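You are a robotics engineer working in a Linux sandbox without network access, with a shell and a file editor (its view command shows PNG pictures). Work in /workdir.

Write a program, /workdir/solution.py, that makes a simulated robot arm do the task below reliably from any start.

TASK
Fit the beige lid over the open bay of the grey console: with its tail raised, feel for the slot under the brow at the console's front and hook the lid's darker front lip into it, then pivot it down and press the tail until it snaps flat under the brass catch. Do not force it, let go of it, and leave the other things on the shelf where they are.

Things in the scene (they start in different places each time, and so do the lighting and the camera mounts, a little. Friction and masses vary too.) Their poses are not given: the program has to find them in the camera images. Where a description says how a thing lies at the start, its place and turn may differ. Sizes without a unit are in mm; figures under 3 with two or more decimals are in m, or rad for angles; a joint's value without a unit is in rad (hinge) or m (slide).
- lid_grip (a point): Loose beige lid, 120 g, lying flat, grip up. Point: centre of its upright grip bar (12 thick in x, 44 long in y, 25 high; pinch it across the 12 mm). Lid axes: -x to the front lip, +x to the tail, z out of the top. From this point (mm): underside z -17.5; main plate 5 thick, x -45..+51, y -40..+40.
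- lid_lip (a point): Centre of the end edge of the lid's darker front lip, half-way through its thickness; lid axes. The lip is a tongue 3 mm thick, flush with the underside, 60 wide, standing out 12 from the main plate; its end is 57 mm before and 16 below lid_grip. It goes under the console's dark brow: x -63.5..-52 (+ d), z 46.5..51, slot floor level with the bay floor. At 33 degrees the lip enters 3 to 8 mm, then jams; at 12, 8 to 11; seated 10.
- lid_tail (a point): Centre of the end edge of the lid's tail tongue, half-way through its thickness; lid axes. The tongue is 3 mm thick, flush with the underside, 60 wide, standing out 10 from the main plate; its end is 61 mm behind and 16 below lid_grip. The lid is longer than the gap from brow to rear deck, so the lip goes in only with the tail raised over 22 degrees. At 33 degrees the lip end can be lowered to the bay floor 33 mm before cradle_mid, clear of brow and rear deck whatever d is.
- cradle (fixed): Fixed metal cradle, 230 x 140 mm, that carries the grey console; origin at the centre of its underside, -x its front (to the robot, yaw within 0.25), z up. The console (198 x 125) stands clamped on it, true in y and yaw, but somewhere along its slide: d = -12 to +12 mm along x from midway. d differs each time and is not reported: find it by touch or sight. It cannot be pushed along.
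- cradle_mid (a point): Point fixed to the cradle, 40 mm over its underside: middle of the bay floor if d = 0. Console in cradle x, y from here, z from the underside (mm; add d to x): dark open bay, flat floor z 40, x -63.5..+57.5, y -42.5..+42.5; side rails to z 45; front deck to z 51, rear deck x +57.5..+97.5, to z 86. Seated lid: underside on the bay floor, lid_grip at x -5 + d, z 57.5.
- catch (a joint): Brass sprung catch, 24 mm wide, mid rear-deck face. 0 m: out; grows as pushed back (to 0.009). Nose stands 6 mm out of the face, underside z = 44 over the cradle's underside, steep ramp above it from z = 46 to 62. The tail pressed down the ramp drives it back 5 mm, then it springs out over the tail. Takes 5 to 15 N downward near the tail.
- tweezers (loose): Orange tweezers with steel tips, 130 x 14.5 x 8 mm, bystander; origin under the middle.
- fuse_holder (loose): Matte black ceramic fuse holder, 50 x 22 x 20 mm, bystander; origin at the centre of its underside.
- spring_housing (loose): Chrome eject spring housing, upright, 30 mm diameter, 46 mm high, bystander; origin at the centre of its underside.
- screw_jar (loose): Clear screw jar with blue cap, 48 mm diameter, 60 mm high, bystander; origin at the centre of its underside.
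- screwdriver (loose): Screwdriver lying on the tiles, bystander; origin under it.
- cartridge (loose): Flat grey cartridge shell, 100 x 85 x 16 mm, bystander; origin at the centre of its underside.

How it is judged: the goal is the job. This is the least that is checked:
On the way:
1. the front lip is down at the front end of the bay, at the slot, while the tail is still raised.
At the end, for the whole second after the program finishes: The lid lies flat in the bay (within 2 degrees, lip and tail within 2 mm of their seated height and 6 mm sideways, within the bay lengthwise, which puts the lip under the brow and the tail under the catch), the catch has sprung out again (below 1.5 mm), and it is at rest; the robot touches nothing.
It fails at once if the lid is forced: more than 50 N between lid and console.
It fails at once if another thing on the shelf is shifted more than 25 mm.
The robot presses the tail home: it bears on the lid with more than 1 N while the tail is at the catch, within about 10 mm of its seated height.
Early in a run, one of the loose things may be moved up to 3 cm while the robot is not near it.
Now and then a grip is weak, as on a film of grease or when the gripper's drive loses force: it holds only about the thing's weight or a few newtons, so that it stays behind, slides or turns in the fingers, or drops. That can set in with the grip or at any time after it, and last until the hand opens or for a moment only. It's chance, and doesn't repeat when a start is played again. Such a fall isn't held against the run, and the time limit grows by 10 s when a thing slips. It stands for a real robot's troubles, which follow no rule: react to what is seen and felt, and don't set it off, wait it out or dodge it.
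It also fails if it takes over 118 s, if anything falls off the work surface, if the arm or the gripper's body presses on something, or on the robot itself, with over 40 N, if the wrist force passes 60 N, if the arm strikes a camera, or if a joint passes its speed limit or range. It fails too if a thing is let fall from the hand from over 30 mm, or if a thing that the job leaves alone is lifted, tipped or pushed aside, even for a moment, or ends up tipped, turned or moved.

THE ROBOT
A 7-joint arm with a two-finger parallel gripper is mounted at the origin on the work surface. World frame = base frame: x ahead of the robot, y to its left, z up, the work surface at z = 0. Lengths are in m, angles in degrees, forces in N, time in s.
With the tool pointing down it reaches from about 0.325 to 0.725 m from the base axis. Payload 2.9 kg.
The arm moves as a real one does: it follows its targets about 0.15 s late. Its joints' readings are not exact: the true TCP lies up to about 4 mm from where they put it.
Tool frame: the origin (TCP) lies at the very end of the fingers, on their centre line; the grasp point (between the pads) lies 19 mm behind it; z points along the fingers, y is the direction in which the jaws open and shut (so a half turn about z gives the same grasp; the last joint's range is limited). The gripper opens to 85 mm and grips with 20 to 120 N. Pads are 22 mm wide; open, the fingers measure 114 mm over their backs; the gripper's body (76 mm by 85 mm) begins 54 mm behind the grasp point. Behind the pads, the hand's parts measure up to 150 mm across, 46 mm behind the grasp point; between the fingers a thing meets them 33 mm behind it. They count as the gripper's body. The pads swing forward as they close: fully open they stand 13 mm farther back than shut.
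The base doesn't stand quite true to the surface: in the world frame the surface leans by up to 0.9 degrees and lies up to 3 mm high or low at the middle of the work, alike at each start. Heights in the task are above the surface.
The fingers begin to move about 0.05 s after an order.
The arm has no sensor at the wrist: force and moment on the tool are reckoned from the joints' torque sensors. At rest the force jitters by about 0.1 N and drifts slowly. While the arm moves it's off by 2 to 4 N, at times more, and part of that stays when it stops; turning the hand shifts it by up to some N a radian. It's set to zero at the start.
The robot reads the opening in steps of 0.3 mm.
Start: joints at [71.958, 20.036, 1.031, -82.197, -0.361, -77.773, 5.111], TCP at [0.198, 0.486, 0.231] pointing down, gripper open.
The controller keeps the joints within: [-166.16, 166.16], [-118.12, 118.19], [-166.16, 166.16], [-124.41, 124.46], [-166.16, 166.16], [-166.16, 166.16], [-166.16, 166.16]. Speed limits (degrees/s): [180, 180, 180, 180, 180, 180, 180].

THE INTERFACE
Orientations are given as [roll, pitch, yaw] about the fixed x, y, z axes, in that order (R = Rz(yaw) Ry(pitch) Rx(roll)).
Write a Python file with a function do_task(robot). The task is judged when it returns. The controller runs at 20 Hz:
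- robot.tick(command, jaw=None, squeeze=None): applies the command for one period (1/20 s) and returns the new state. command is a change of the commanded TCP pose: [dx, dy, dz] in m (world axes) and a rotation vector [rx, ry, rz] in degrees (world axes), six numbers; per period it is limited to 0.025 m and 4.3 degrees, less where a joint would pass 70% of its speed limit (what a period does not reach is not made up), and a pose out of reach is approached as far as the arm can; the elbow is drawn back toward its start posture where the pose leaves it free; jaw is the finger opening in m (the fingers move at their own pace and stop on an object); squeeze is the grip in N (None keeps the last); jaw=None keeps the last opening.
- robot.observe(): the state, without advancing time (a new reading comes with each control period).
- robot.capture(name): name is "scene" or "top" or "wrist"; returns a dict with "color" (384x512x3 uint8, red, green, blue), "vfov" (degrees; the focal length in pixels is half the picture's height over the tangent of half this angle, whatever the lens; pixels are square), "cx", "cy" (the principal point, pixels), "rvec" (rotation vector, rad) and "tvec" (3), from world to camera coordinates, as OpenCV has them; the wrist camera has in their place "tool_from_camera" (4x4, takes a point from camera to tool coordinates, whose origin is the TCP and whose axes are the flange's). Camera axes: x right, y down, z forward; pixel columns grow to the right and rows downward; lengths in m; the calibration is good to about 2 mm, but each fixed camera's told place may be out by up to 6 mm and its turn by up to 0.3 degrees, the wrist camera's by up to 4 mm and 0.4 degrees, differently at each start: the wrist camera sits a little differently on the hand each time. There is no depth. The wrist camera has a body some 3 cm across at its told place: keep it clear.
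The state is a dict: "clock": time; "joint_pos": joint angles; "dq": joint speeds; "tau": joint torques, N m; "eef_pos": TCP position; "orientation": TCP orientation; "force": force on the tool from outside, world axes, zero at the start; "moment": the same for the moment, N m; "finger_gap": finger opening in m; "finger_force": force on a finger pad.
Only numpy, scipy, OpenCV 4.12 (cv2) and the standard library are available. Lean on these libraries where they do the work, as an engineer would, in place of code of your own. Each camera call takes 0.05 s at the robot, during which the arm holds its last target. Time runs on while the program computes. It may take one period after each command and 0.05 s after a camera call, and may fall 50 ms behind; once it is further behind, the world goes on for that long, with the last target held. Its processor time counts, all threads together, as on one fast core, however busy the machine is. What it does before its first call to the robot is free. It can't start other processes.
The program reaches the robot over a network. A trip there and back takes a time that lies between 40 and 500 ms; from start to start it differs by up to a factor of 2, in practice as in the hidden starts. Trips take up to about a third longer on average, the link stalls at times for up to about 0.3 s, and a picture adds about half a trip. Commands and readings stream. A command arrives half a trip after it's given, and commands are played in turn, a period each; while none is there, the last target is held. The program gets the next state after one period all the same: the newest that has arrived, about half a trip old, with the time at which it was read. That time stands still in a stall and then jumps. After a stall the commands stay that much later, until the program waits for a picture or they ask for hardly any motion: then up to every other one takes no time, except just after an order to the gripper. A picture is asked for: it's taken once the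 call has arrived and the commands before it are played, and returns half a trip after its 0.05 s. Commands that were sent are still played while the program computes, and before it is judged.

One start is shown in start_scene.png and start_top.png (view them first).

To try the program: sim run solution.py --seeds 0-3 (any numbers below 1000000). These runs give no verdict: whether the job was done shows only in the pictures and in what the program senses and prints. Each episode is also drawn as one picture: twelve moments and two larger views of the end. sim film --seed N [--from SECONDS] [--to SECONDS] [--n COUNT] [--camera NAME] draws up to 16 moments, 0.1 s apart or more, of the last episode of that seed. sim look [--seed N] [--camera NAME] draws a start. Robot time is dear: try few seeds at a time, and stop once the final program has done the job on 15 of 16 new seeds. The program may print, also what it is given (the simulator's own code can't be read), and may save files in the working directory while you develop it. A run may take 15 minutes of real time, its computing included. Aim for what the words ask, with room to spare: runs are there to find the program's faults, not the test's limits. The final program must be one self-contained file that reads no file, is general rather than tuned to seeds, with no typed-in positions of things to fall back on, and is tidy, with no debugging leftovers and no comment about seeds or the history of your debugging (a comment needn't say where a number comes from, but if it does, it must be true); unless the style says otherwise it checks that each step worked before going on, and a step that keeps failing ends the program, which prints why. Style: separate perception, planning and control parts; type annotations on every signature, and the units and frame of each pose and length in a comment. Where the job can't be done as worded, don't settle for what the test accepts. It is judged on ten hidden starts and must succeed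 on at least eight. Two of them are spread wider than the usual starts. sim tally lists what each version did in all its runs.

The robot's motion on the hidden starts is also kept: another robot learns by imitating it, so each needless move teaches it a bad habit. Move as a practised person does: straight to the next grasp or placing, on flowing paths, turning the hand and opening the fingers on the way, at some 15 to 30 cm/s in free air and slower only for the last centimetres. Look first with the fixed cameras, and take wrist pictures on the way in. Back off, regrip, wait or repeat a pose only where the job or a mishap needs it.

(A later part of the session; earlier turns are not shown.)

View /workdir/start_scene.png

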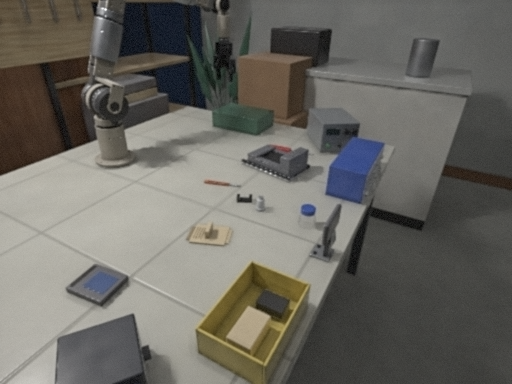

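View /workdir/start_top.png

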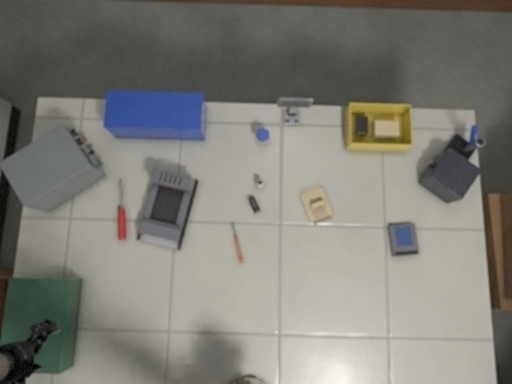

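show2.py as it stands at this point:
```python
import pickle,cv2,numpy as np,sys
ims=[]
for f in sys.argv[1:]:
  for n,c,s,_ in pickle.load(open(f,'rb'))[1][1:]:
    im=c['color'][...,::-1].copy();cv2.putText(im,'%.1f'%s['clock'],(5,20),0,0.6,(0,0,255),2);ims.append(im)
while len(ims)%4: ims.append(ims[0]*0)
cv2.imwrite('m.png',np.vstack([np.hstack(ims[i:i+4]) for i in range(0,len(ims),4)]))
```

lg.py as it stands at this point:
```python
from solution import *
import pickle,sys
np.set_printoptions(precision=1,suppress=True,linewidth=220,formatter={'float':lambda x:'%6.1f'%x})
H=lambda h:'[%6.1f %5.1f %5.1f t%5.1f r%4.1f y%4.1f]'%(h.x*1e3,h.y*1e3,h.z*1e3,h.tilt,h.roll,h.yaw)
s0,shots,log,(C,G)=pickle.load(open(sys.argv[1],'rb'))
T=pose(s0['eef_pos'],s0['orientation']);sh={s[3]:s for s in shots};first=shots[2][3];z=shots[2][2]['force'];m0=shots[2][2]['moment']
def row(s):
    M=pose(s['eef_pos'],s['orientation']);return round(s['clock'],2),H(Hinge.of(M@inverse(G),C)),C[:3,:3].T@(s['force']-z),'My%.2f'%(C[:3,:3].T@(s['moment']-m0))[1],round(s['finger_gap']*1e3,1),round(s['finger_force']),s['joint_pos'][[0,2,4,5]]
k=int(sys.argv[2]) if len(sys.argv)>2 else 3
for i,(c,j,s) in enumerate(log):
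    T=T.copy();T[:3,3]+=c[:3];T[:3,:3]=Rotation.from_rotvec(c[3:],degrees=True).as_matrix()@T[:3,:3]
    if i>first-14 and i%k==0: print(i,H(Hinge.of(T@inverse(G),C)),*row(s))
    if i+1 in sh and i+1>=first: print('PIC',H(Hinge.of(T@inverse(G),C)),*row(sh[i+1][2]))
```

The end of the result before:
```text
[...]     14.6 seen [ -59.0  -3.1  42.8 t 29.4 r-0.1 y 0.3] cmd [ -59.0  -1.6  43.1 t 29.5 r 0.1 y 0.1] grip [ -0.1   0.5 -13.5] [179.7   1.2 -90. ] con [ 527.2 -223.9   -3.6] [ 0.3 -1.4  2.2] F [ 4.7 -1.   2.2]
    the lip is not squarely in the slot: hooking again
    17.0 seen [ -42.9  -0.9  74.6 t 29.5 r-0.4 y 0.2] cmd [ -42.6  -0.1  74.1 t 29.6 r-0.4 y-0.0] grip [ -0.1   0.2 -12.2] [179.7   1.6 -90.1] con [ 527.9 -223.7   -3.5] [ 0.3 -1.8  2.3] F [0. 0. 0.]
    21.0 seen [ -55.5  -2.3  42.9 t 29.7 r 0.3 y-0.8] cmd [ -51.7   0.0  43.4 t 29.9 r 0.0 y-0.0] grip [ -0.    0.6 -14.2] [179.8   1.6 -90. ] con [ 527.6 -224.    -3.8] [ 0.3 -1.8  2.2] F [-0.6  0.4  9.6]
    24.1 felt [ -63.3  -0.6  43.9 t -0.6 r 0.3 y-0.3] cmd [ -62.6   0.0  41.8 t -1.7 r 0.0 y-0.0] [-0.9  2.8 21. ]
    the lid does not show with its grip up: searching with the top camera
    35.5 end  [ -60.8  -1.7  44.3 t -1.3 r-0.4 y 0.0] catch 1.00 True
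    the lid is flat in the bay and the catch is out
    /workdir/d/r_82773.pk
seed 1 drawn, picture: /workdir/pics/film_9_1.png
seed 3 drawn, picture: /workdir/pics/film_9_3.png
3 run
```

```bash
cd /workdir; wc -l solution.py; grep -n "^def \|^class " solution.py | awk '{print $2}' | cut -d'(' -f1| sort | uniq -d; python3 show2.py d/r_82773.pk; python3 lg.py d/r_82773.pk 3 | cut -c1-135; ls -la d
```

View /workdir/m.png

```text
892 solution.py
156 [ -41.4   2.1  89.4 t 28.4 r-1.8 y 1.9] 8.94 [ -29.0  18.0 123.2 t 26.0 r-1.7 y10.2] [   0.6    0.1   -0.7] My-0.05 11.2 35 [ -15.5
159 [ -41.5   2.0  85.7 t 28.4 r-1.8 y 1.9] 9.09 [ -38.1   3.0 117.5 t 27.7 r-1.9 y 4.4] [  -0.3   -0.1   -0.8] My0.04 11.2 35 [ -16.9 
162 [ -41.5   2.0  84.9 t 28.4 r-1.8 y 1.9] 9.23 [ -42.1  -4.5 109.6 t 28.3 r-2.4 y 2.8] [  -0.8   -0.9    0.2] My0.04 11.2 35 [ -18.1 
165 [ -41.5   2.0  84.9 t 28.4 r-1.8 y 1.9] 9.38 [ -41.3  -0.9  97.7 t 28.4 r-2.1 y 2.4] [  -0.8   -0.2   -1.4] My0.10 11.2 35 [ -18.8 
168 [ -41.5   2.0  84.9 t 28.4 r-1.8 y 1.9] 9.54 [ -39.5   4.3  89.5 t 28.4 r-1.8 y 2.5] [  -0.1    0.2   -0.6] My0.03 11.2 35 [ -19.2 
PIC [ -41.5   2.0  84.9 t 28.4 r-1.8 y 1.9] 10.13 [ -42.2   1.5  83.5 t 28.1 r-1.7 y 2.0] [   0.0    0.0    0.0] My0.00 11.2 35 [ -21.2
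171 [ -41.7   1.9  83.6 t 28.4 r-1.8 y 1.9] 10.47 [ -42.1   1.3  84.4 t 28.2 r-1.8 y 2.0] [  -0.4    0.2   -0.5] My0.06 11.2 35 [ -21.2
174 [ -42.5   1.0  76.6 t 28.5 r-1.4 y 1.4] 10.62 [ -41.9   1.2  85.0 t 28.2 r-1.8 y 2.1] [  -0.6    0.1   -0.5] My0.04 11.2 35 [ -21.2
177 [ -43.8  -0.4  65.2 t 28.7 r-0.8 y 0.7] 10.77 [ -41.8   1.2  85.2 t 28.2 r-1.8 y 2.1] [  -0.1   -0.0   -0.6] My0.04 11.2 35 [ -21.2
180 [ -44.7  -1.3  55.8 t 28.9 r-0.4 y 0.2] 10.92 [ -41.7   1.2  84.4 t 28.3 r-1.8 y 2.0] [  -0.4    0.1   -0.4] My0.02 11.2 35 [ -21.6
183 [ -45.0  -1.6  50.1 t 28.9 r-0.3 y 0.1] 11.07 [ -42.0  -0.7  82.0 t 28.6 r-1.8 y 2.0] [  -0.0    0.1    0.2] My-0.00 11.2 35 [ -22.
186 [ -45.1  -1.6  46.6 t 28.9 r-0.3 y 0.1] 11.22 [ -43.2  -1.4  71.5 t 28.7 r-1.2 y 1.2] [   0.1   -0.6   -0.6] My0.01 11.2 35 [ -24.2
189 [ -45.1  -1.6  45.5 t 28.9 r-0.3 y 0.1] 11.37 [ -44.7  -2.4  60.3 t 28.8 r-0.6 y 0.6] [  -0.2   -0.0   -1.0] My0.05 11.2 35 [ -25.8
192 [ -45.4  -1.6  45.3 t 28.9 r-0.3 y 0.1] 11.52 [ -45.2  -2.6  52.8 t 28.8 r-0.4 y 0.3] [  -0.3   -0.0   -2.0] My0.09 11.2 35 [ -26.8
195 [ -46.3  -1.6  44.7 t 28.9 r-0.3 y 0.1] 11.67 [ -45.3  -2.5  48.4 t 28.8 r-0.3 y 0.2] [  -0.4    0.1   -1.6] My0.07 11.2 35 [ -27.4
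198 [ -47.2  -1.6  44.1 t 28.9 r-0.3 y 0.1] 11.82 [ -45.2  -2.3  46.5 t 28.8 r-0.2 y 0.2] [  -0.8   -0.2   -1.7] My0.10 11.2 35 [ -27.8
201 [ -48.1  -1.6  43.5 t 28.9 r-0.3 y 0.1] 11.97 [ -45.0  -1.7  45.6 t 28.9 r-0.1 y 0.0] [  -0.4   -0.2   -1.4] My0.07 11.2 35 [ -28.1
204 [ -49.0  -1.6  42.9 t 28.9 r-0.3 y 0.1] 12.12 [ -45.5  -1.8  44.9 t 28.9 r-0.1 y-0.1] [   0.4    0.6    2.2] My-0.24 11.2 36 [ -28.
207 [ -50.1  -1.6  44.3 t 28.9 r-0.3 y 0.1] 12.27 [ -45.6  -2.1  44.2 t 28.9 r-0.1 y-0.1] [   1.6    0.3    5.6] My-0.65 11.2 37 [ -28.
210 [ -52.3  -1.6  44.3 t 28.9 r-0.3 y 0.1] 12.42 [ -46.6  -2.5  43.2 t 28.9 r-0.1 y-0.2] [   1.9    0.2    7.3] My-0.76 11.2 39 [ -29.
213 [ -54.6  -1.6  44.4 t 28.9 r-0.3 y 0.1] 12.57 [ -46.5  -2.6  43.0 t 29.0 r-0.2 y-0.2] [   2.3    1.0    9.3] My-0.94 11.2 40 [ -29.
216 [ -56.8  -1.6  44.4 t 28.9 r-0.3 y 0.1] 12.72 [ -48.0  -3.1  43.2 t 28.9 r-0.3 y-0.1] [   1.4   -0.2    5.6] My-0.65 11.2 40 [ -29.
219 [ -59.1  -1.6  44.4 t 28.9 r-0.3 y 0.1] 12.87 [ -50.4  -3.1  43.2 t 28.9 r-0.2 y-0.2] [   1.1   -0.1    5.5] My-0.57 11.2 40 [ -30.
222 [ -61.3  -1.6  44.5 t 28.9 r-0.3 y 0.1] 13.02 [ -52.6  -3.2  43.2 t 28.9 r-0.2 y-0.2] [   1.5    0.1    4.9] My-0.57 11.5 36 [ -30.
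225 [ -61.8  -1.6  44.5 t 28.9 r-0.3 y 0.1] 13.17 [ -55.0  -3.3  43.3 t 28.8 r-0.2 y-0.1] [   1.3    0.2    5.1] My-0.56 11.5 36 [ -30.
228 [ -62.2  -1.6  44.5 t 28.9 r-0.3 y 0.1] 13.32 [ -57.4  -3.4  43.3 t 28.8 r-0.3 y-0.1] [   1.4    0.1    4.9] My-0.56 11.5 36 [ -31.
231 [ -62.7  -1.6  44.5 t 28.9 r-0.3 y 0.1] 13.47 [ -59.0  -3.7  43.5 t 28.9 r-0.4 y 0.0] [   4.7   -0.1    2.8] My-1.07 11.5 35 [ -31.
234 [ -60.8  -1.6  44.5 t 28.9 r-0.3 y 0.1] 13.62 [ -59.5  -3.5  43.9 t 28.9 r-0.4 y 0.1] [   7.6   -0.7    0.2] My-1.51 11.5 33 [ -31.
237 [ -59.5  -1.6  44.4 t 28.9 r-0.3 y 0.1] 13.76 [ -59.7  -3.3  44.1 t 29.0 r-0.4 y 0.1] [   8.0   -0.5    0.5] My-1.59 11.5 33 [ -31.
240 [ -59.5  -1.6  44.4 t 28.9 r-0.3 y 0.1] 13.92 [ -59.8  -3.3  44.3 t 29.0 r-0.4 y 0.1] [   8.4   -0.6    0.7] My-1.66 11.5 33 [ -31.
PIC [ -59.5  -1.6  44.4 t 28.9 r-0.3 y 0.1] 14.62 [ -59.5  -3.1  44.1 t 28.9 r-0.5 y 0.3] [   4.7   -1.0    2.1] My-1.01 11.2 35 [ -31.
243 [ -59.5  -1.6  44.4 t 28.9 r-0.3 y 0.1] 14.78 [ -59.5  -3.1  44.1 t 28.9 r-0.5 y 0.3] [   4.4   -1.2    2.0] My-1.00 11.2 35 [ -31.
246 [ -58.6  -1.7  44.5 t 29.0 r-0.3 y 0.1] 14.93 [ -59.5  -3.1  44.1 t 28.9 r-0.5 y 0.3] [   4.5   -1.1    2.1] My-1.00 11.2 35 [ -31.
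249 [ -55.7  -2.1  44.8 t 29.1 r-0.3 y 0.1] 15.08 [ -59.5  -3.1  44.1 t 28.9 r-0.5 y 0.3] [   4.2   -1.0    2.1] My-1.00 11.2 35 [ -31.
252 [ -52.0  -2.5  45.2 t 29.3 r-0.4 y 0.2] 15.23 [ -59.5  -3.1  44.1 t 28.9 r-0.5 y 0.3] [   4.1   -1.3    2.0] My-0.95 11.2 35 [ -31.
255 [ -48.6  -2.8  47.0 t 29.4 r-0.4 y 0.2] 15.38 [ -59.5  -3.1  44.1 t 28.9 r-0.5 y 0.3] [   4.1   -1.4    2.7] My-0.96 11.2 35 [ -32.
258 [ -46.6  -2.3  53.1 t 29.5 r-0.4 y 0.2] 15.53 [ -59.2  -2.9  44.2 t 28.8 r-0.5 y 0.6] [   0.8   -1.2   -1.5] My-0.13 11.2 35 [ -32.
261 [ -45.3  -1.5  61.8 t 29.5 r-0.4 y 0.1] 15.68 [ -56.3  -2.5  45.1 t 28.9 r-0.4 y 0.6] [   0.4    0.3   -1.2] My-0.00 11.2 35 [ -32.
264 [ -44.1  -0.6  70.3 t 29.5 r-0.4 y 0.0] 15.83 [ -52.2  -3.8  46.5 t 29.1 r-0.4 y 0.4] [   1.1   -0.6   -1.0] My-0.00 11.2 35 [ -31.
267 [ -43.4  -0.1  75.3 t 29.5 r-0.4 y-0.0] 15.98 [ -48.2  -2.7  49.1 t 29.1 r-0.3 y 0.4] [   1.0   -0.9   -0.3] My-0.03 11.2 35 [ -31.
270 [ -43.3  -0.0  76.2 t 29.5 r-0.4 y-0.0] 16.12 [ -46.8  -1.5  55.5 t 29.1 r-0.2 y 0.3] [   0.3   -1.0   -1.1] My0.05 11.2 35 [ -31.0
273 [ -43.3  -0.0  76.2 t 29.5 r-0.4 y-0.0] 16.28 [ -44.9  -1.3  66.1 t 29.2 r-0.3 y 0.2] [   0.2   -0.5    0.1] My0.02 11.2 35 [ -30.4
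PIC [ -43.3  -0.0  76.2 t 29.5 r-0.4 y-0.0] 16.98 [ -43.6  -0.8  76.7 t 29.3 r-0.4 y 0.1] [  -0.5   -0.3   -0.9] My0.08 11.2 35 [ -29.9
276 [ -43.3  -0.0  76.2 t 29.5 r-0.4 y-0.0] 17.14 [ -43.5  -0.8  76.7 t 29.3 r-0.4 y 0.1] [  -0.6   -0.0   -1.0] My0.08 11.2 35 [ -30.0
279 [ -43.4  -0.0  73.3 t 29.5 r-0.3 y-0.0] 17.29 [ -43.5  -0.9  76.7 t 29.4 r-0.4 y 0.1] [  -0.5   -0.2   -0.8] My0.06 11.2 35 [ -30.0
282 [ -43.5  -0.0  64.1 t 29.7 r-0.2 y-0.0] 17.44 [ -43.5  -0.9  76.7 t 29.4 r-0.4 y 0.1] [  -0.7   -0.1   -0.4] My0.08 11.2 35 [ -30.0
285 [ -43.7   0.0  54.6 t 29.8 r-0.0 y-0.0] 17.59 [ -43.4  -0.9  76.7 t 29.4 r-0.3 y 0.1] [  -0.3   -0.1   -0.7] My0.07 11.2 35 [ -30.1
288 [ -43.7   0.0  48.8 t 29.9 r 0.0 y-0.0] 17.74 [ -42.7  -1.7  76.7 t 29.5 r-0.5 y 0.4] [  -0.7    0.7   -0.7] My0.07 11.2 35 [ -30.3
291 [ -43.7   0.0  45.3 t 29.9 r 0.0 y-0.0] 17.89 [ -41.2  -2.7  71.7 t 29.9 r-0.6 y 0.5] [   0.3    0.2   -0.2] My0.02 11.2 35 [ -31.0
294 [ -43.7   0.0  44.1 t 29.9 r 0.0 y-0.0] 18.04 [ -42.9  -1.7  60.1 t 29.8 r-0.2 y 0.3] [  -0.2   -0.8   -0.7] My0.05 11.2 35 [ -31.9
297 [ -44.0   0.0  43.9 t 29.9 r 0.0 y-0.0] 18.18 [ -43.6  -1.3  52.4 t 29.8 r-0.1 y 0.2] [   0.8   -1.4   -0.5] My-0.00 11.2 35 [ -32.
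300 [ -44.9   0.0  43.3 t 29.9 r 0.0 y-0.0] 18.34 [ -43.8  -1.0  47.4 t 29.8 r 0.0 y 0.1] [   1.5   -1.3   -0.1] My-0.05 11.2 35 [ -32.
303 [ -45.8   0.0  42.7 t 29.9 r 0.0 y-0.0] 18.49 [ -43.9  -0.9  45.2 t 29.8 r 0.0 y 0.1] [   1.4   -1.9   -0.3] My-0.05 11.2 35 [ -33.
306 [ -46.7   0.0  42.1 t 29.9 r 0.0 y-0.0] 18.64 [ -44.0  -0.9  44.6 t 29.8 r 0.0 y 0.1] [   1.6   -1.6   -0.4] My-0.06 11.2 35 [ -33.
309 [ -47.6   0.0  41.5 t 29.9 r 0.0 y-0.0] 18.79 [ -44.6  -0.9  44.0 t 29.8 r 0.0 y 0.1] [   1.8   -1.0    0.9] My-0.18 11.2 35 [ -33.
312 [ -48.7   0.0  43.4 t 29.9 r 0.0 y-0.0] 18.94 [ -44.5  -0.8  43.7 t 29.9 r 0.1 y-0.1] [   2.5   -1.6    4.4] My-0.44 11.2 36 [ -33.
315 [ -50.9   0.0  43.4 t 29.9 r 0.0 y-0.0] 19.09 [ -44.8  -0.9  43.3 t 30.0 r 0.1 y-0.1] [   3.5   -1.1    6.6] My-0.79 11.2 37 [ -33.
318 [ -53.2   0.0  43.4 t 29.9 r 0.0 y-0.0] 19.24 [ -45.0  -1.0  42.9 t 30.0 r 0.2 y-0.4] [   3.4   -0.4    9.8] My-0.96 11.2 39 [ -33.
321 [ -55.4   0.0  43.4 t 29.9 r 0.0 y-0.0] 19.39 [ -45.2  -1.1  42.8 t 30.0 r 0.3 y-0.8] [   4.3   -0.5   10.1] My-1.12 11.2 39 [ -33.
324 [ -57.7   0.0  43.4 t 29.9 r 0.0 y-0.0] 19.54 [ -47.4  -1.7  42.9 t 30.0 r 0.2 y-0.8] [   4.0   -1.1    9.4] My-1.07 11.2 39 [ -33.
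327 [ -59.9   0.0  43.4 t 29.9 r 0.0 y-0.0] 19.69 [ -49.7  -1.9  43.0 t 30.0 r 0.2 y-0.7] [   4.3   -1.1    9.6] My-1.11 11.2 39 [ -34.
330 [ -60.0   0.0  43.4 t 29.9 r 0.0 y-0.0] 19.84 [ -52.0  -2.0  43.0 t 30.0 r 0.1 y-0.6] [   4.1   -0.8    9.7] My-1.09 11.2 37 [ -34.
333 [ -55.3   0.0  43.4 t 29.9 r 0.0 y-0.0] 19.98 [ -54.1  -2.0  43.0 t 30.0 r 0.1 y-0.6] [   4.1   -0.1   10.1] My-1.11 11.5 36 [ -34.
336 [ -51.8   0.0  43.4 t 29.9 r 0.0 y-0.0] 20.14 [ -56.4  -2.1  43.0 t 30.0 r 0.1 y-0.6] [   3.7   -0.2    9.7] My-1.08 11.5 36 [ -34.
339 [ -51.7   0.0  43.4 t 29.9 r 0.0 y-0.0] 20.29 [ -57.2  -2.1  43.1 t 30.0 r 0.1 y-0.6] [   3.2   -0.6   10.1] My-1.03 11.5 36 [ -35.
342 [ -51.7   0.0  43.4 t 29.9 r 0.0 y-0.0] 20.43 [ -57.2  -2.0  43.0 t 30.0 r 0.0 y-0.4] [   0.8   -1.6    9.5] My-0.56 11.5 36 [ -34.
PIC [ -51.7   0.0  43.4 t 29.9 r 0.0 y-0.0] 21.03 [ -55.5  -2.3  42.9 t 29.7 r 0.3 y-0.8] [  -1.1    0.1    8.7] My-0.06 11.5 36 [ -34.
345 [ -54.6   0.0  43.0 t 29.0 r 0.0 y-0.0] 21.3 [ -55.5  -2.3  42.9 t 29.7 r 0.3 y-0.8] [  -1.4   -0.1    8.6] My-0.05 11.5 36 [ -34.7
348 [ -58.3   0.0  42.6 t 26.7 r 0.0 y-0.0] 21.45 [ -55.5  -2.2  42.9 t 29.7 r 0.3 y-0.8] [  -1.3   -0.2    8.6] My-0.06 11.5 36 [ -34.
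351 [ -59.3   0.0  42.6 t 24.0 r 0.0 y-0.0] 21.59 [ -55.5  -2.3  42.9 t 29.7 r 0.3 y-0.8] [  -1.1   -0.1    8.4] My-0.13 11.5 36 [ -34.
354 [ -60.5   0.0  42.6 t 21.3 r 0.0 y-0.0] 21.75 [ -55.7  -2.2  43.1 t 29.3 r 0.2 y-0.6] [   1.1   -0.8    7.3] My-0.52 11.5 34 [ -34.
357 [ -62.0   0.0  42.6 t 18.6 r 0.0 y-0.0] 21.9 [ -56.5  -1.7  43.2 t 27.7 r 0.0 y-0.4] [   2.6   -1.3    7.9] My-0.76 11.5 33 [ -31.9
360 [ -62.6   0.0  42.6 t 15.9 r 0.0 y-0.0] 22.05 [ -57.2  -0.9  43.2 t 25.4 r 0.0 y-0.3] [   3.0   -1.2    8.3] My-0.82 11.5 34 [ -29.
363 [ -62.6   0.0  42.6 t 13.2 r 0.0 y-0.0] 22.2 [ -57.9  -0.5  43.2 t 22.9 r 0.1 y-0.3] [   2.7   -1.0    9.3] My-0.82 11.5 34 [ -26.8
366 [ -62.6   0.0  42.6 t 10.8 r 0.0 y-0.0] 22.35 [ -58.8  -0.1  43.2 t 20.2 r 0.1 y-0.2] [   3.1   -0.6   10.7] My-0.85 11.5 35 [ -24.
369 [ -62.6   0.0  42.6 t  8.8 r 0.0 y-0.0] 22.49 [ -59.3   0.1  43.3 t 17.7 r 0.1 y-0.2] [   2.8   -0.6   10.7] My-0.83 11.5 35 [ -23.
372 [ -62.6  -0.0  42.6 t  7.2 r-0.0 y-0.0] 22.65 [ -59.2   0.1  43.2 t 14.9 r 0.2 y-0.2] [   3.1   -1.4   11.4] My-0.79 11.5 36 [ -21.
375 [ -62.6   0.0  42.6 t  5.9 r-0.0 y-0.0] 22.8 [ -59.2   0.2  43.2 t 12.5 r 0.2 y-0.1] [   3.6   -0.4   11.8] My-0.73 11.5 37 [ -20.5
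378 [ -62.6   0.0  42.6 t  4.7 r-0.0 y-0.0] 22.94 [ -59.1   0.2  43.2 t 10.4 r 0.2 y-0.1] [   4.3   -0.2   12.6] My-0.75 11.5 38 [ -19.
381 [ -62.6   0.0  42.6 t  3.5 r-0.0 y-0.0] 23.1 [ -59.5   0.3  43.2 t  8.5 r 0.2 y-0.1] [   3.1   -0.0   13.8] My-0.54 11.5 39 [ -19.3
384 [ -62.6   0.0  42.6 t  2.3 r-0.0 y-0.0] 23.25 [ -60.3   0.2  43.2 t  7.0 r 0.2 y-0.3] [   3.0    1.2   14.1] My-0.46 11.5 39 [ -19.
387 [ -62.6   0.0  42.6 t  1.1 r-0.0 y-0.0] 23.4 [ -61.6  -0.2  43.2 t  5.6 r 0.2 y-0.6] [   2.9    0.5   13.0] My-0.38 11.5 39 [ -18.8
390 [ -62.6   0.0  42.6 t -0.1 r-0.0 y-0.0] 23.55 [ -62.8  -0.5  43.2 t  4.2 r 0.3 y-0.7] [   2.8    0.5   12.9] My-0.30 11.5 39 [ -18.
393 [ -62.6   0.0  42.6 t -1.3 r-0.0 y-0.0] 23.69 [ -62.9  -0.5  43.3 t  3.1 r 0.3 y-0.7] [   2.4    0.5   13.1] My-0.30 11.5 36 [ -18.
396 [ -62.6  -0.0  42.4 t -1.7 r-0.0 y-0.0] 23.85 [ -63.0  -0.5  43.0 t  1.8 r 0.3 y-0.3] [   2.2    0.6   12.2] My-0.23 11.5 36 [ -18.
399 [ -62.6  -0.0  42.1 t -1.7 r-0.0 y-0.0] 24.0 [ -63.0  -0.5  43.0 t  0.6 r 0.3 y-0.3] [   2.8    0.6   12.7] My-0.22 11.5 36 [ -18.3
402 [ -62.6   0.0  41.8 t -1.7 r-0.0 y-0.0] 24.15 [ -63.3  -0.6  43.9 t -0.6 r 0.3 y-0.3] [  -1.4    2.5   20.1] My0.01 11.5 35 [ -18.2
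405 [ -62.9  -0.3  43.2 t -1.1 r 0.2 y-0.1] 24.3 [ -63.5  -0.8  44.5 t -1.4 r 0.3 y-0.3] [  -5.1    2.8   24.2] My0.04 11.5 38 [ -18.2 
408 [ -63.3  -0.6  44.4 t -0.6 r 0.3 y-0.3] 24.45 [ -63.5  -1.0  44.7 t -1.5 r 0.1 y-0.2] [  -5.4    2.5   25.0] My0.11 11.5 38 [ -18.3
411 [ -63.3  -0.6  44.4 t -0.6 r 0.3 y-0.3] 24.6 [ -63.3  -1.3  44.7 t -1.6 r 0.1 y-0.2] [  -5.1    3.0   26.9] My0.16 11.8 36 [ -18.4 
414 [ -63.3  -0.6  45.0 t -0.6 r 0.3 y-0.3] 24.75 [ -63.3  -2.1  44.7 t -1.5 r 0.1 y-0.2] [  -4.8    3.3   25.4] My0.06 11.8 33 [ -18.7
417 [ -63.2  -0.8  52.3 t -0.6 r 0.3 y-0.3] 24.9 [ -63.8  -2.4  44.2 t -1.1 r 0.3 y-0.1] [  -4.4    2.6   21.3] My0.53 15.1 10 [ -19.2 
420 [ -62.8  -0.5  70.5 t -0.7 r 0.1 y-0.3] 25.05 [ -69.9  -3.9  43.5 t -1.5 r 0.5 y-0.6] [  -8.8    4.3   14.0] My1.19 37.5 6 [ -19.4 
423 [ -62.0   3.5  98.9 t -1.1 r-0.7 y-0.2] 25.2 [ -71.0  -4.2  43.0 t -1.5 r 0.7 y-0.8] [ -13.2    6.4   16.8] My1.78 41.8 8 [ -20.0  
426 [ -61.2   7.9 122.0 t -1.5 r-1.6 y-0.2] 25.35 [ -67.2  -2.1  43.7 t -1.0 r 0.8 y-1.5] [   0.6    0.4    0.1] My-0.47 42.1 0 [ -20.1
429 [ -61.0   9.0 127.2 t -1.6 r-1.9 y-0.2] 25.5 [ -66.1   0.3  59.7 t -1.2 r 0.6 y-0.7] [  -0.2    0.0   -0.6] My-0.45 42.1 0 [ -19.8 
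432 [ -61.0   9.0 127.2 t -1.6 r-1.9 y-0.2] 25.65 [ -62.6   2.8  86.1 t -1.1 r-0.1 y-0.4] [  -0.8   -0.2    0.3] My-0.38 42.1 0 [ -19.0
435 [ -61.0   9.0 127.2 t -1.6 r-1.9 y-0.2] 25.8 [ -59.9   9.2 111.2 t -1.4 r-0.9 y-0.1] [   0.6    0.6    1.0] My-0.47 42.1 0 [ -17.8 
PIC [ -61.0   9.0 127.2 t -1.6 r-1.9 y-0.2] 26.39 [ -61.5   8.1 127.5 t -1.8 r-1.8 y-0.1] [   0.3    0.1   -0.3] My-0.47 42.1 0 [ -17.4
438 [ -62.5  11.9 127.8 t -1.6 r-1.8 y 0.6] 26.98 [ -61.2   8.0 127.6 t -1.7 r-1.8 y-0.1] [   0.6   -0.0   -0.2] My-0.48 42.1 0 [ -17.5
441 [ -70.5  27.9 131.0 t -1.6 r-1.7 y 5.0] 27.13 [ -61.2   8.1 127.6 t -1.7 r-1.8 y-0.1] [   0.4    0.0   -0.1] My-0.49 42.1 0 [ -17.5
444 [ -82.8  54.0 136.2 t -1.6 r-1.5 y12.3] 27.28 [ -61.2   8.2 127.6 t -1.7 r-1.8 y-0.1] [   0.4    0.0   -0.3] My-0.48 42.1 0 [ -17.6
447 [ -94.7  81.2 141.5 t -1.6 r-1.2 y19.7] 27.43 [ -60.9   8.6 130.0 t -1.5 r-1.9 y 0.4] [   0.5   -0.8   -0.5] My-0.49 42.1 0 [ -17.5
450 [-105.6 108.8 146.8 t -1.5 r-1.0 y27.2] 27.58 [ -70.7  15.1 132.0 t -1.7 r-1.8 y 3.0] [  -0.1   -2.5   -1.0] My-0.44 42.1 0 [ -17.2
453 [-115.7 136.8 152.1 t -1.4 r-0.8 y34.7] 27.73 [ -79.1  40.3 136.3 t -1.7 r-1.5 y 9.3] [   1.1   -1.2   -0.1] My-0.51 42.1 0 [ -15.2
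456 [-125.0 165.4 157.3 t -1.3 r-0.6 y42.2] 27.88 [ -88.2  68.8 141.5 t -1.6 r-1.3 y16.6] [   1.5   -0.9    0.4] My-0.52 42.1 0 [ -12.6
459 [-133.6 194.7 162.5 t -1.2 r-0.4 y49.7] 28.03 [-100.1  97.2 147.3 t -1.5 r-1.1 y24.5] [   0.1   -0.1   -0.1] My-0.44 42.1 0 [  -9.9
462 [-141.6 224.7 167.7 t -1.0 r-0.3 y57.2] 28.18 [-110.4 125.1 152.7 t -1.4 r-0.9 y32.1] [   1.7   -1.0    0.5] My-0.52 42.1 0 [  -7.1
465 [-149.0 255.6 172.9 t -0.8 r-0.1 y64.7] 28.33 [-119.7 153.5 158.0 t -1.3 r-0.7 y39.6] [   1.6   -0.6    0.4] My-0.52 42.1 0 [  -4.1
468 [-156.1 287.3 178.1 t -0.6 r-0.0 y72.2] 28.48 [-127.2 182.5 163.1 t -1.0 r-0.7 y47.1] [   1.0    0.3   -0.0] My-0.45 42.1 0 [  -0.9
471 [-162.8 319.9 183.2 t -0.4 r 0.1 y79.7] 28.63 [-135.1 211.8 168.6 t -0.9 r-0.7 y54.7] [   1.3   -0.0   -0.0] My-0.48 42.1 0 [   2.5
474 [-169.4 353.5 188.3 t -0.2 r 0.1 y87.2] 28.78 [-142.2 241.6 174.1 t -0.9 r-0.7 y62.3] [   1.1    0.2    0.8] My-0.46 42.1 0 [   6.1
477 [-176.0 388.1 193.5 t  0.1 r 0.2 y94.7] 28.93 [-149.2 273.2 179.3 t -0.7 r-0.6 y69.8] [   1.8   -0.0    0.2] My-0.50 42.1 0 [   9.9
480 [-182.6 423.7 198.6 t  0.3 r 0.2 y102.1] 29.08 [-156.0 305.8 184.5 t -0.5 r-0.5 y77.3] [   1.5    0.4    0.2] My-0.46 42.1 0 [  13.
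483 [-189.5 460.2 203.7 t  0.6 r 0.1 y109.6] 29.23 [-163.3 338.9 189.1 t -0.4 r-0.4 y84.8] [   1.1   -0.2    0.5] My-0.45 42.1 0 [  17.
486 [-196.7 497.6 208.8 t  0.8 r 0.1 y117.1] 29.38 [-172.3 371.6 192.3 t -0.4 r-0.0 y92.3] [   2.3    0.2    0.8] My-0.54 42.1 0 [  21.
489 [-204.3 535.8 214.0 t  1.0 r-0.0 y124.6] 29.53 [-179.0 407.2 198.9 t -0.0 r-0.2 y99.7] [   2.6   -0.2    0.8] My-0.56 42.1 0 [  25.
492 [-212.5 574.9 219.1 t  1.2 r-0.1 y132.1] 29.68 [-186.5 444.2 204.4 t  0.4 r-0.2 y107.2] [   2.5    0.7    1.3] My-0.56 42.1 0 [  29
495 [-221.4 614.7 224.3 t  1.4 r-0.3 y139.6] 29.83 [-193.4 481.2 209.8 t  0.6 r-0.3 y114.7] [   1.2    1.2    0.8] My-0.48 42.1 0 [  33
498 [-231.0 654.9 229.5 t  1.6 r-0.4 y147.0] 29.98 [-200.4 517.0 214.8 t  0.8 r-0.3 y121.8] [   2.2    1.5    0.3] My-0.52 42.1 0 [  36
501 [-239.4 688.2 233.7 t  1.7 r-0.6 y153.2] 30.13 [-208.4 557.4 220.4 t  0.9 r-0.4 y129.6] [   1.5    0.6    0.6] My-0.49 42.1 0 [  39
504 [-242.7 700.7 235.3 t  1.8 r-0.7 y155.4] 30.27 [-214.4 592.5 225.4 t  1.0 r-0.5 y136.4] [   1.9    0.0   -0.0] My-0.48 42.1 0 [  43
PIC [-242.9 701.5 235.4 t  1.8 r-0.7 y155.6] 30.98 [-240.4 698.6 236.6 t  1.6 r-0.7 y155.5] [   1.2    2.4    1.6] My-0.49 42.1 0 [  52
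507 [-242.8 701.3 235.4 t  1.8 r-0.7 y155.6] 31.02 [-238.9 697.9 236.4 t  1.6 r-0.6 y155.3] [   1.1    2.3    1.1] My-0.50 42.1 0 [  52
510 [-239.3 693.4 234.5 t  1.8 r-0.7 y155.8] 31.18 [-240.2 699.0 235.9 t  1.6 r-0.6 y155.4] [   1.7    1.8    0.9] My-0.52 42.1 0 [  52
513 [-228.1 667.8 231.8 t  1.8 r-0.7 y156.7] 31.32 [-241.4 699.9 235.8 t  1.6 r-0.6 y155.6] [   1.6    1.6    0.9] My-0.53 42.1 0 [  52
516 [-213.6 634.5 228.2 t  1.8 r-0.7 y157.8] 31.48 [-242.2 700.3 235.9 t  1.5 r-0.6 y155.7] [   1.5    2.1    0.8] My-0.52 42.1 0 [  53
519 [-198.9 601.0 224.6 t  1.8 r-0.7 y158.9] 31.62 [-241.8 697.6 234.6 t  1.6 r-0.5 y156.4] [   1.6    2.5    0.7] My-0.52 42.1 0 [  53
522 [-184.3 567.5 221.0 t  1.8 r-0.8 y159.9] 31.77 [-237.3 681.2 232.4 t  1.8 r-0.5 y157.7] [   0.5    1.9    1.1] My-0.44 42.1 0 [  53
525 [-169.7 534.0 217.5 t  1.8 r-0.8 y161.0] 31.93 [-222.3 650.4 229.6 t  1.7 r-0.5 y158.6] [   1.5    2.7   -0.8] My-0.47 42.1 0 [  52
528 [-155.1 500.6 213.9 t  1.8 r-0.8 y162.1] 32.08 [-204.7 615.0 226.4 t  1.6 r-0.5 y159.3] [   1.4    2.7    0.0] My-0.47 42.1 0 [  50
531 [-140.6 467.1 210.3 t  1.9 r-0.8 y163.2] 32.23 [-187.6 579.6 222.9 t  1.6 r-0.6 y160.0] [   1.3    1.8    0.2] My-0.49 42.1 0 [  48
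534 [-126.0 433.7 206.7 t  1.9 r-0.9 y164.3] 32.37 [-173.9 548.2 219.6 t  1.6 r-0.6 y161.1] [   0.3    1.1    0.1] My-0.42 42.1 0 [  47
537 [-111.5 400.2 203.1 t  1.9 r-0.9 y165.4] 32.52 [-158.4 513.0 216.0 t  1.6 r-0.6 y162.3] [   0.3    1.3    0.2] My-0.41 42.1 0 [  45
540 [ -97.0 366.8 199.5 t  1.9 r-0.9 y166.5] 32.67 [-143.9 479.9 212.5 t  1.7 r-0.6 y163.4] [   1.0    1.6    0.8] My-0.45 42.1 0 [  42
543 [ -82.5 333.3 195.9 t  1.9 r-1.0 y167.6] 32.83 [-129.8 448.0 208.9 t  1.7 r-0.7 y164.7] [   1.4    1.4    0.9] My-0.50 42.1 0 [  40
546 [ -68.0 299.9 192.3 t  1.9 r-1.0 y168.7] 32.98 [-115.7 416.4 205.4 t  1.7 r-0.7 y166.1] [   1.6    2.9    0.6] My-0.53 42.1 0 [  38
549 [ -53.6 266.5 188.8 t  1.9 r-1.0 y169.8] 33.12 [-100.6 383.1 204.0 t  1.5 r-1.0 y167.2] [   0.8    3.1    1.9] My-0.48 42.1 0 [  35
552 [ -39.2 233.0 185.2 t  1.9 r-1.0 y170.9] 33.27 [ -88.3 348.6 198.4 t  1.8 r-0.8 y168.3] [   1.6    2.6    0.2] My-0.51 42.1 0 [  31
555 [ -24.8 199.6 181.6 t  1.9 r-1.1 y172.0] 33.42 [ -74.5 315.2 194.0 t  1.9 r-0.8 y169.4] [   0.8    0.6    0.4] My-0.46 42.1 0 [  28
558 [ -10.4 166.2 178.0 t  1.9 r-1.1 y173.1] 33.58 [ -59.7 282.4 190.4 t  1.9 r-0.9 y170.5] [   0.9    1.5    0.3] My-0.45 42.1 0 [  24
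561 [   3.9 132.8 174.4 t  1.9 r-1.1 y174.2] 33.73 [ -45.0 250.2 186.7 t  2.0 r-0.9 y171.7] [   1.3    2.8   -0.3] My-0.48 42.1 0 [  20
564 [  18.3  99.3 170.8 t  1.9 r-1.2 y175.3] 33.88 [ -30.1 218.8 183.1 t  2.0 r-1.0 y173.0] [   0.5    2.9    0.6] My-0.46 42.1 0 [  15
567 [  32.6  65.9 167.3 t  1.9 r-1.2 y176.4] 34.02 [ -14.8 185.5 179.6 t  1.9 r-1.1 y174.0] [   0.2    2.8   -0.2] My-0.42 42.1 0 [  11
570 [  46.9  32.5 163.7 t  1.9 r-1.2 y177.5] 34.17 [   0.8 151.0 176.3 t  1.7 r-1.0 y175.0] [   1.6    2.7    0.6] My-0.52 42.1 0 [   6
573 [  60.1   1.6 160.4 t  1.9 r-1.2 y178.5] 34.33 [  15.1 116.7 172.8 t  1.8 r-1.0 y176.0] [   1.5    2.5    0.2] My-0.50 42.1 0 [   1
576 [  67.1 -14.8 158.6 t  1.9 r-1.3 y179.0] 34.48 [  29.8  83.4 169.3 t  1.8 r-1.1 y177.1] [   1.2    3.3   -0.6] My-0.49 42.1 0 [  -2
579 [  68.1 -17.1 158.4 t  1.9 r-1.3 y179.1] 34.62 [  44.5  50.2 165.7 t  1.8 r-1.1 y178.1] [   1.5    1.7   -0.6] My-0.52 42.1 0 [  -7
582 [  68.1 -17.1 158.4 t  1.9 r-1.3 y179.1] 34.77 [  58.5  19.5 162.0 t  1.7 r-1.3 y179.0] [   1.8    2.2    0.5] My-0.52 42.1 0 [ -11
PIC [  68.1 -17.1 158.4 t  1.9 r-1.3 y179.1] 35.47 [  70.0 -13.2 158.3 t  1.8 r-1.3 y179.7] [   0.8    1.9    0.4] My-0.45 42.1 0 [ -16
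total 29116
drwxr-xr-x 2 agent agent    4096 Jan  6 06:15 .
drwxr-xr-x 4 agent agent    4096 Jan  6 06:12 ..
-rw-r--r-- 1 agent agent 6178271 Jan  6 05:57 e_595.pk
-rw-r--r-- 1 agent agent 6213995 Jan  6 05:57 e_671.pk
-rw-r--r-- 1 agent agent 1770952 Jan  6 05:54 p0.pk
-rw-r--r-- 1 agent agent 1770952 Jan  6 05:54 p1.pk
-rw-r--r-- 1 agent agent 4964150 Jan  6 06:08 r_02089.pk
-rw-r--r-- 1 agent agent 3220839 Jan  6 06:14 r_46972.pk
-rw-r--r-- 1 agent agent 5671099 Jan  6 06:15 r_82773.pk
```

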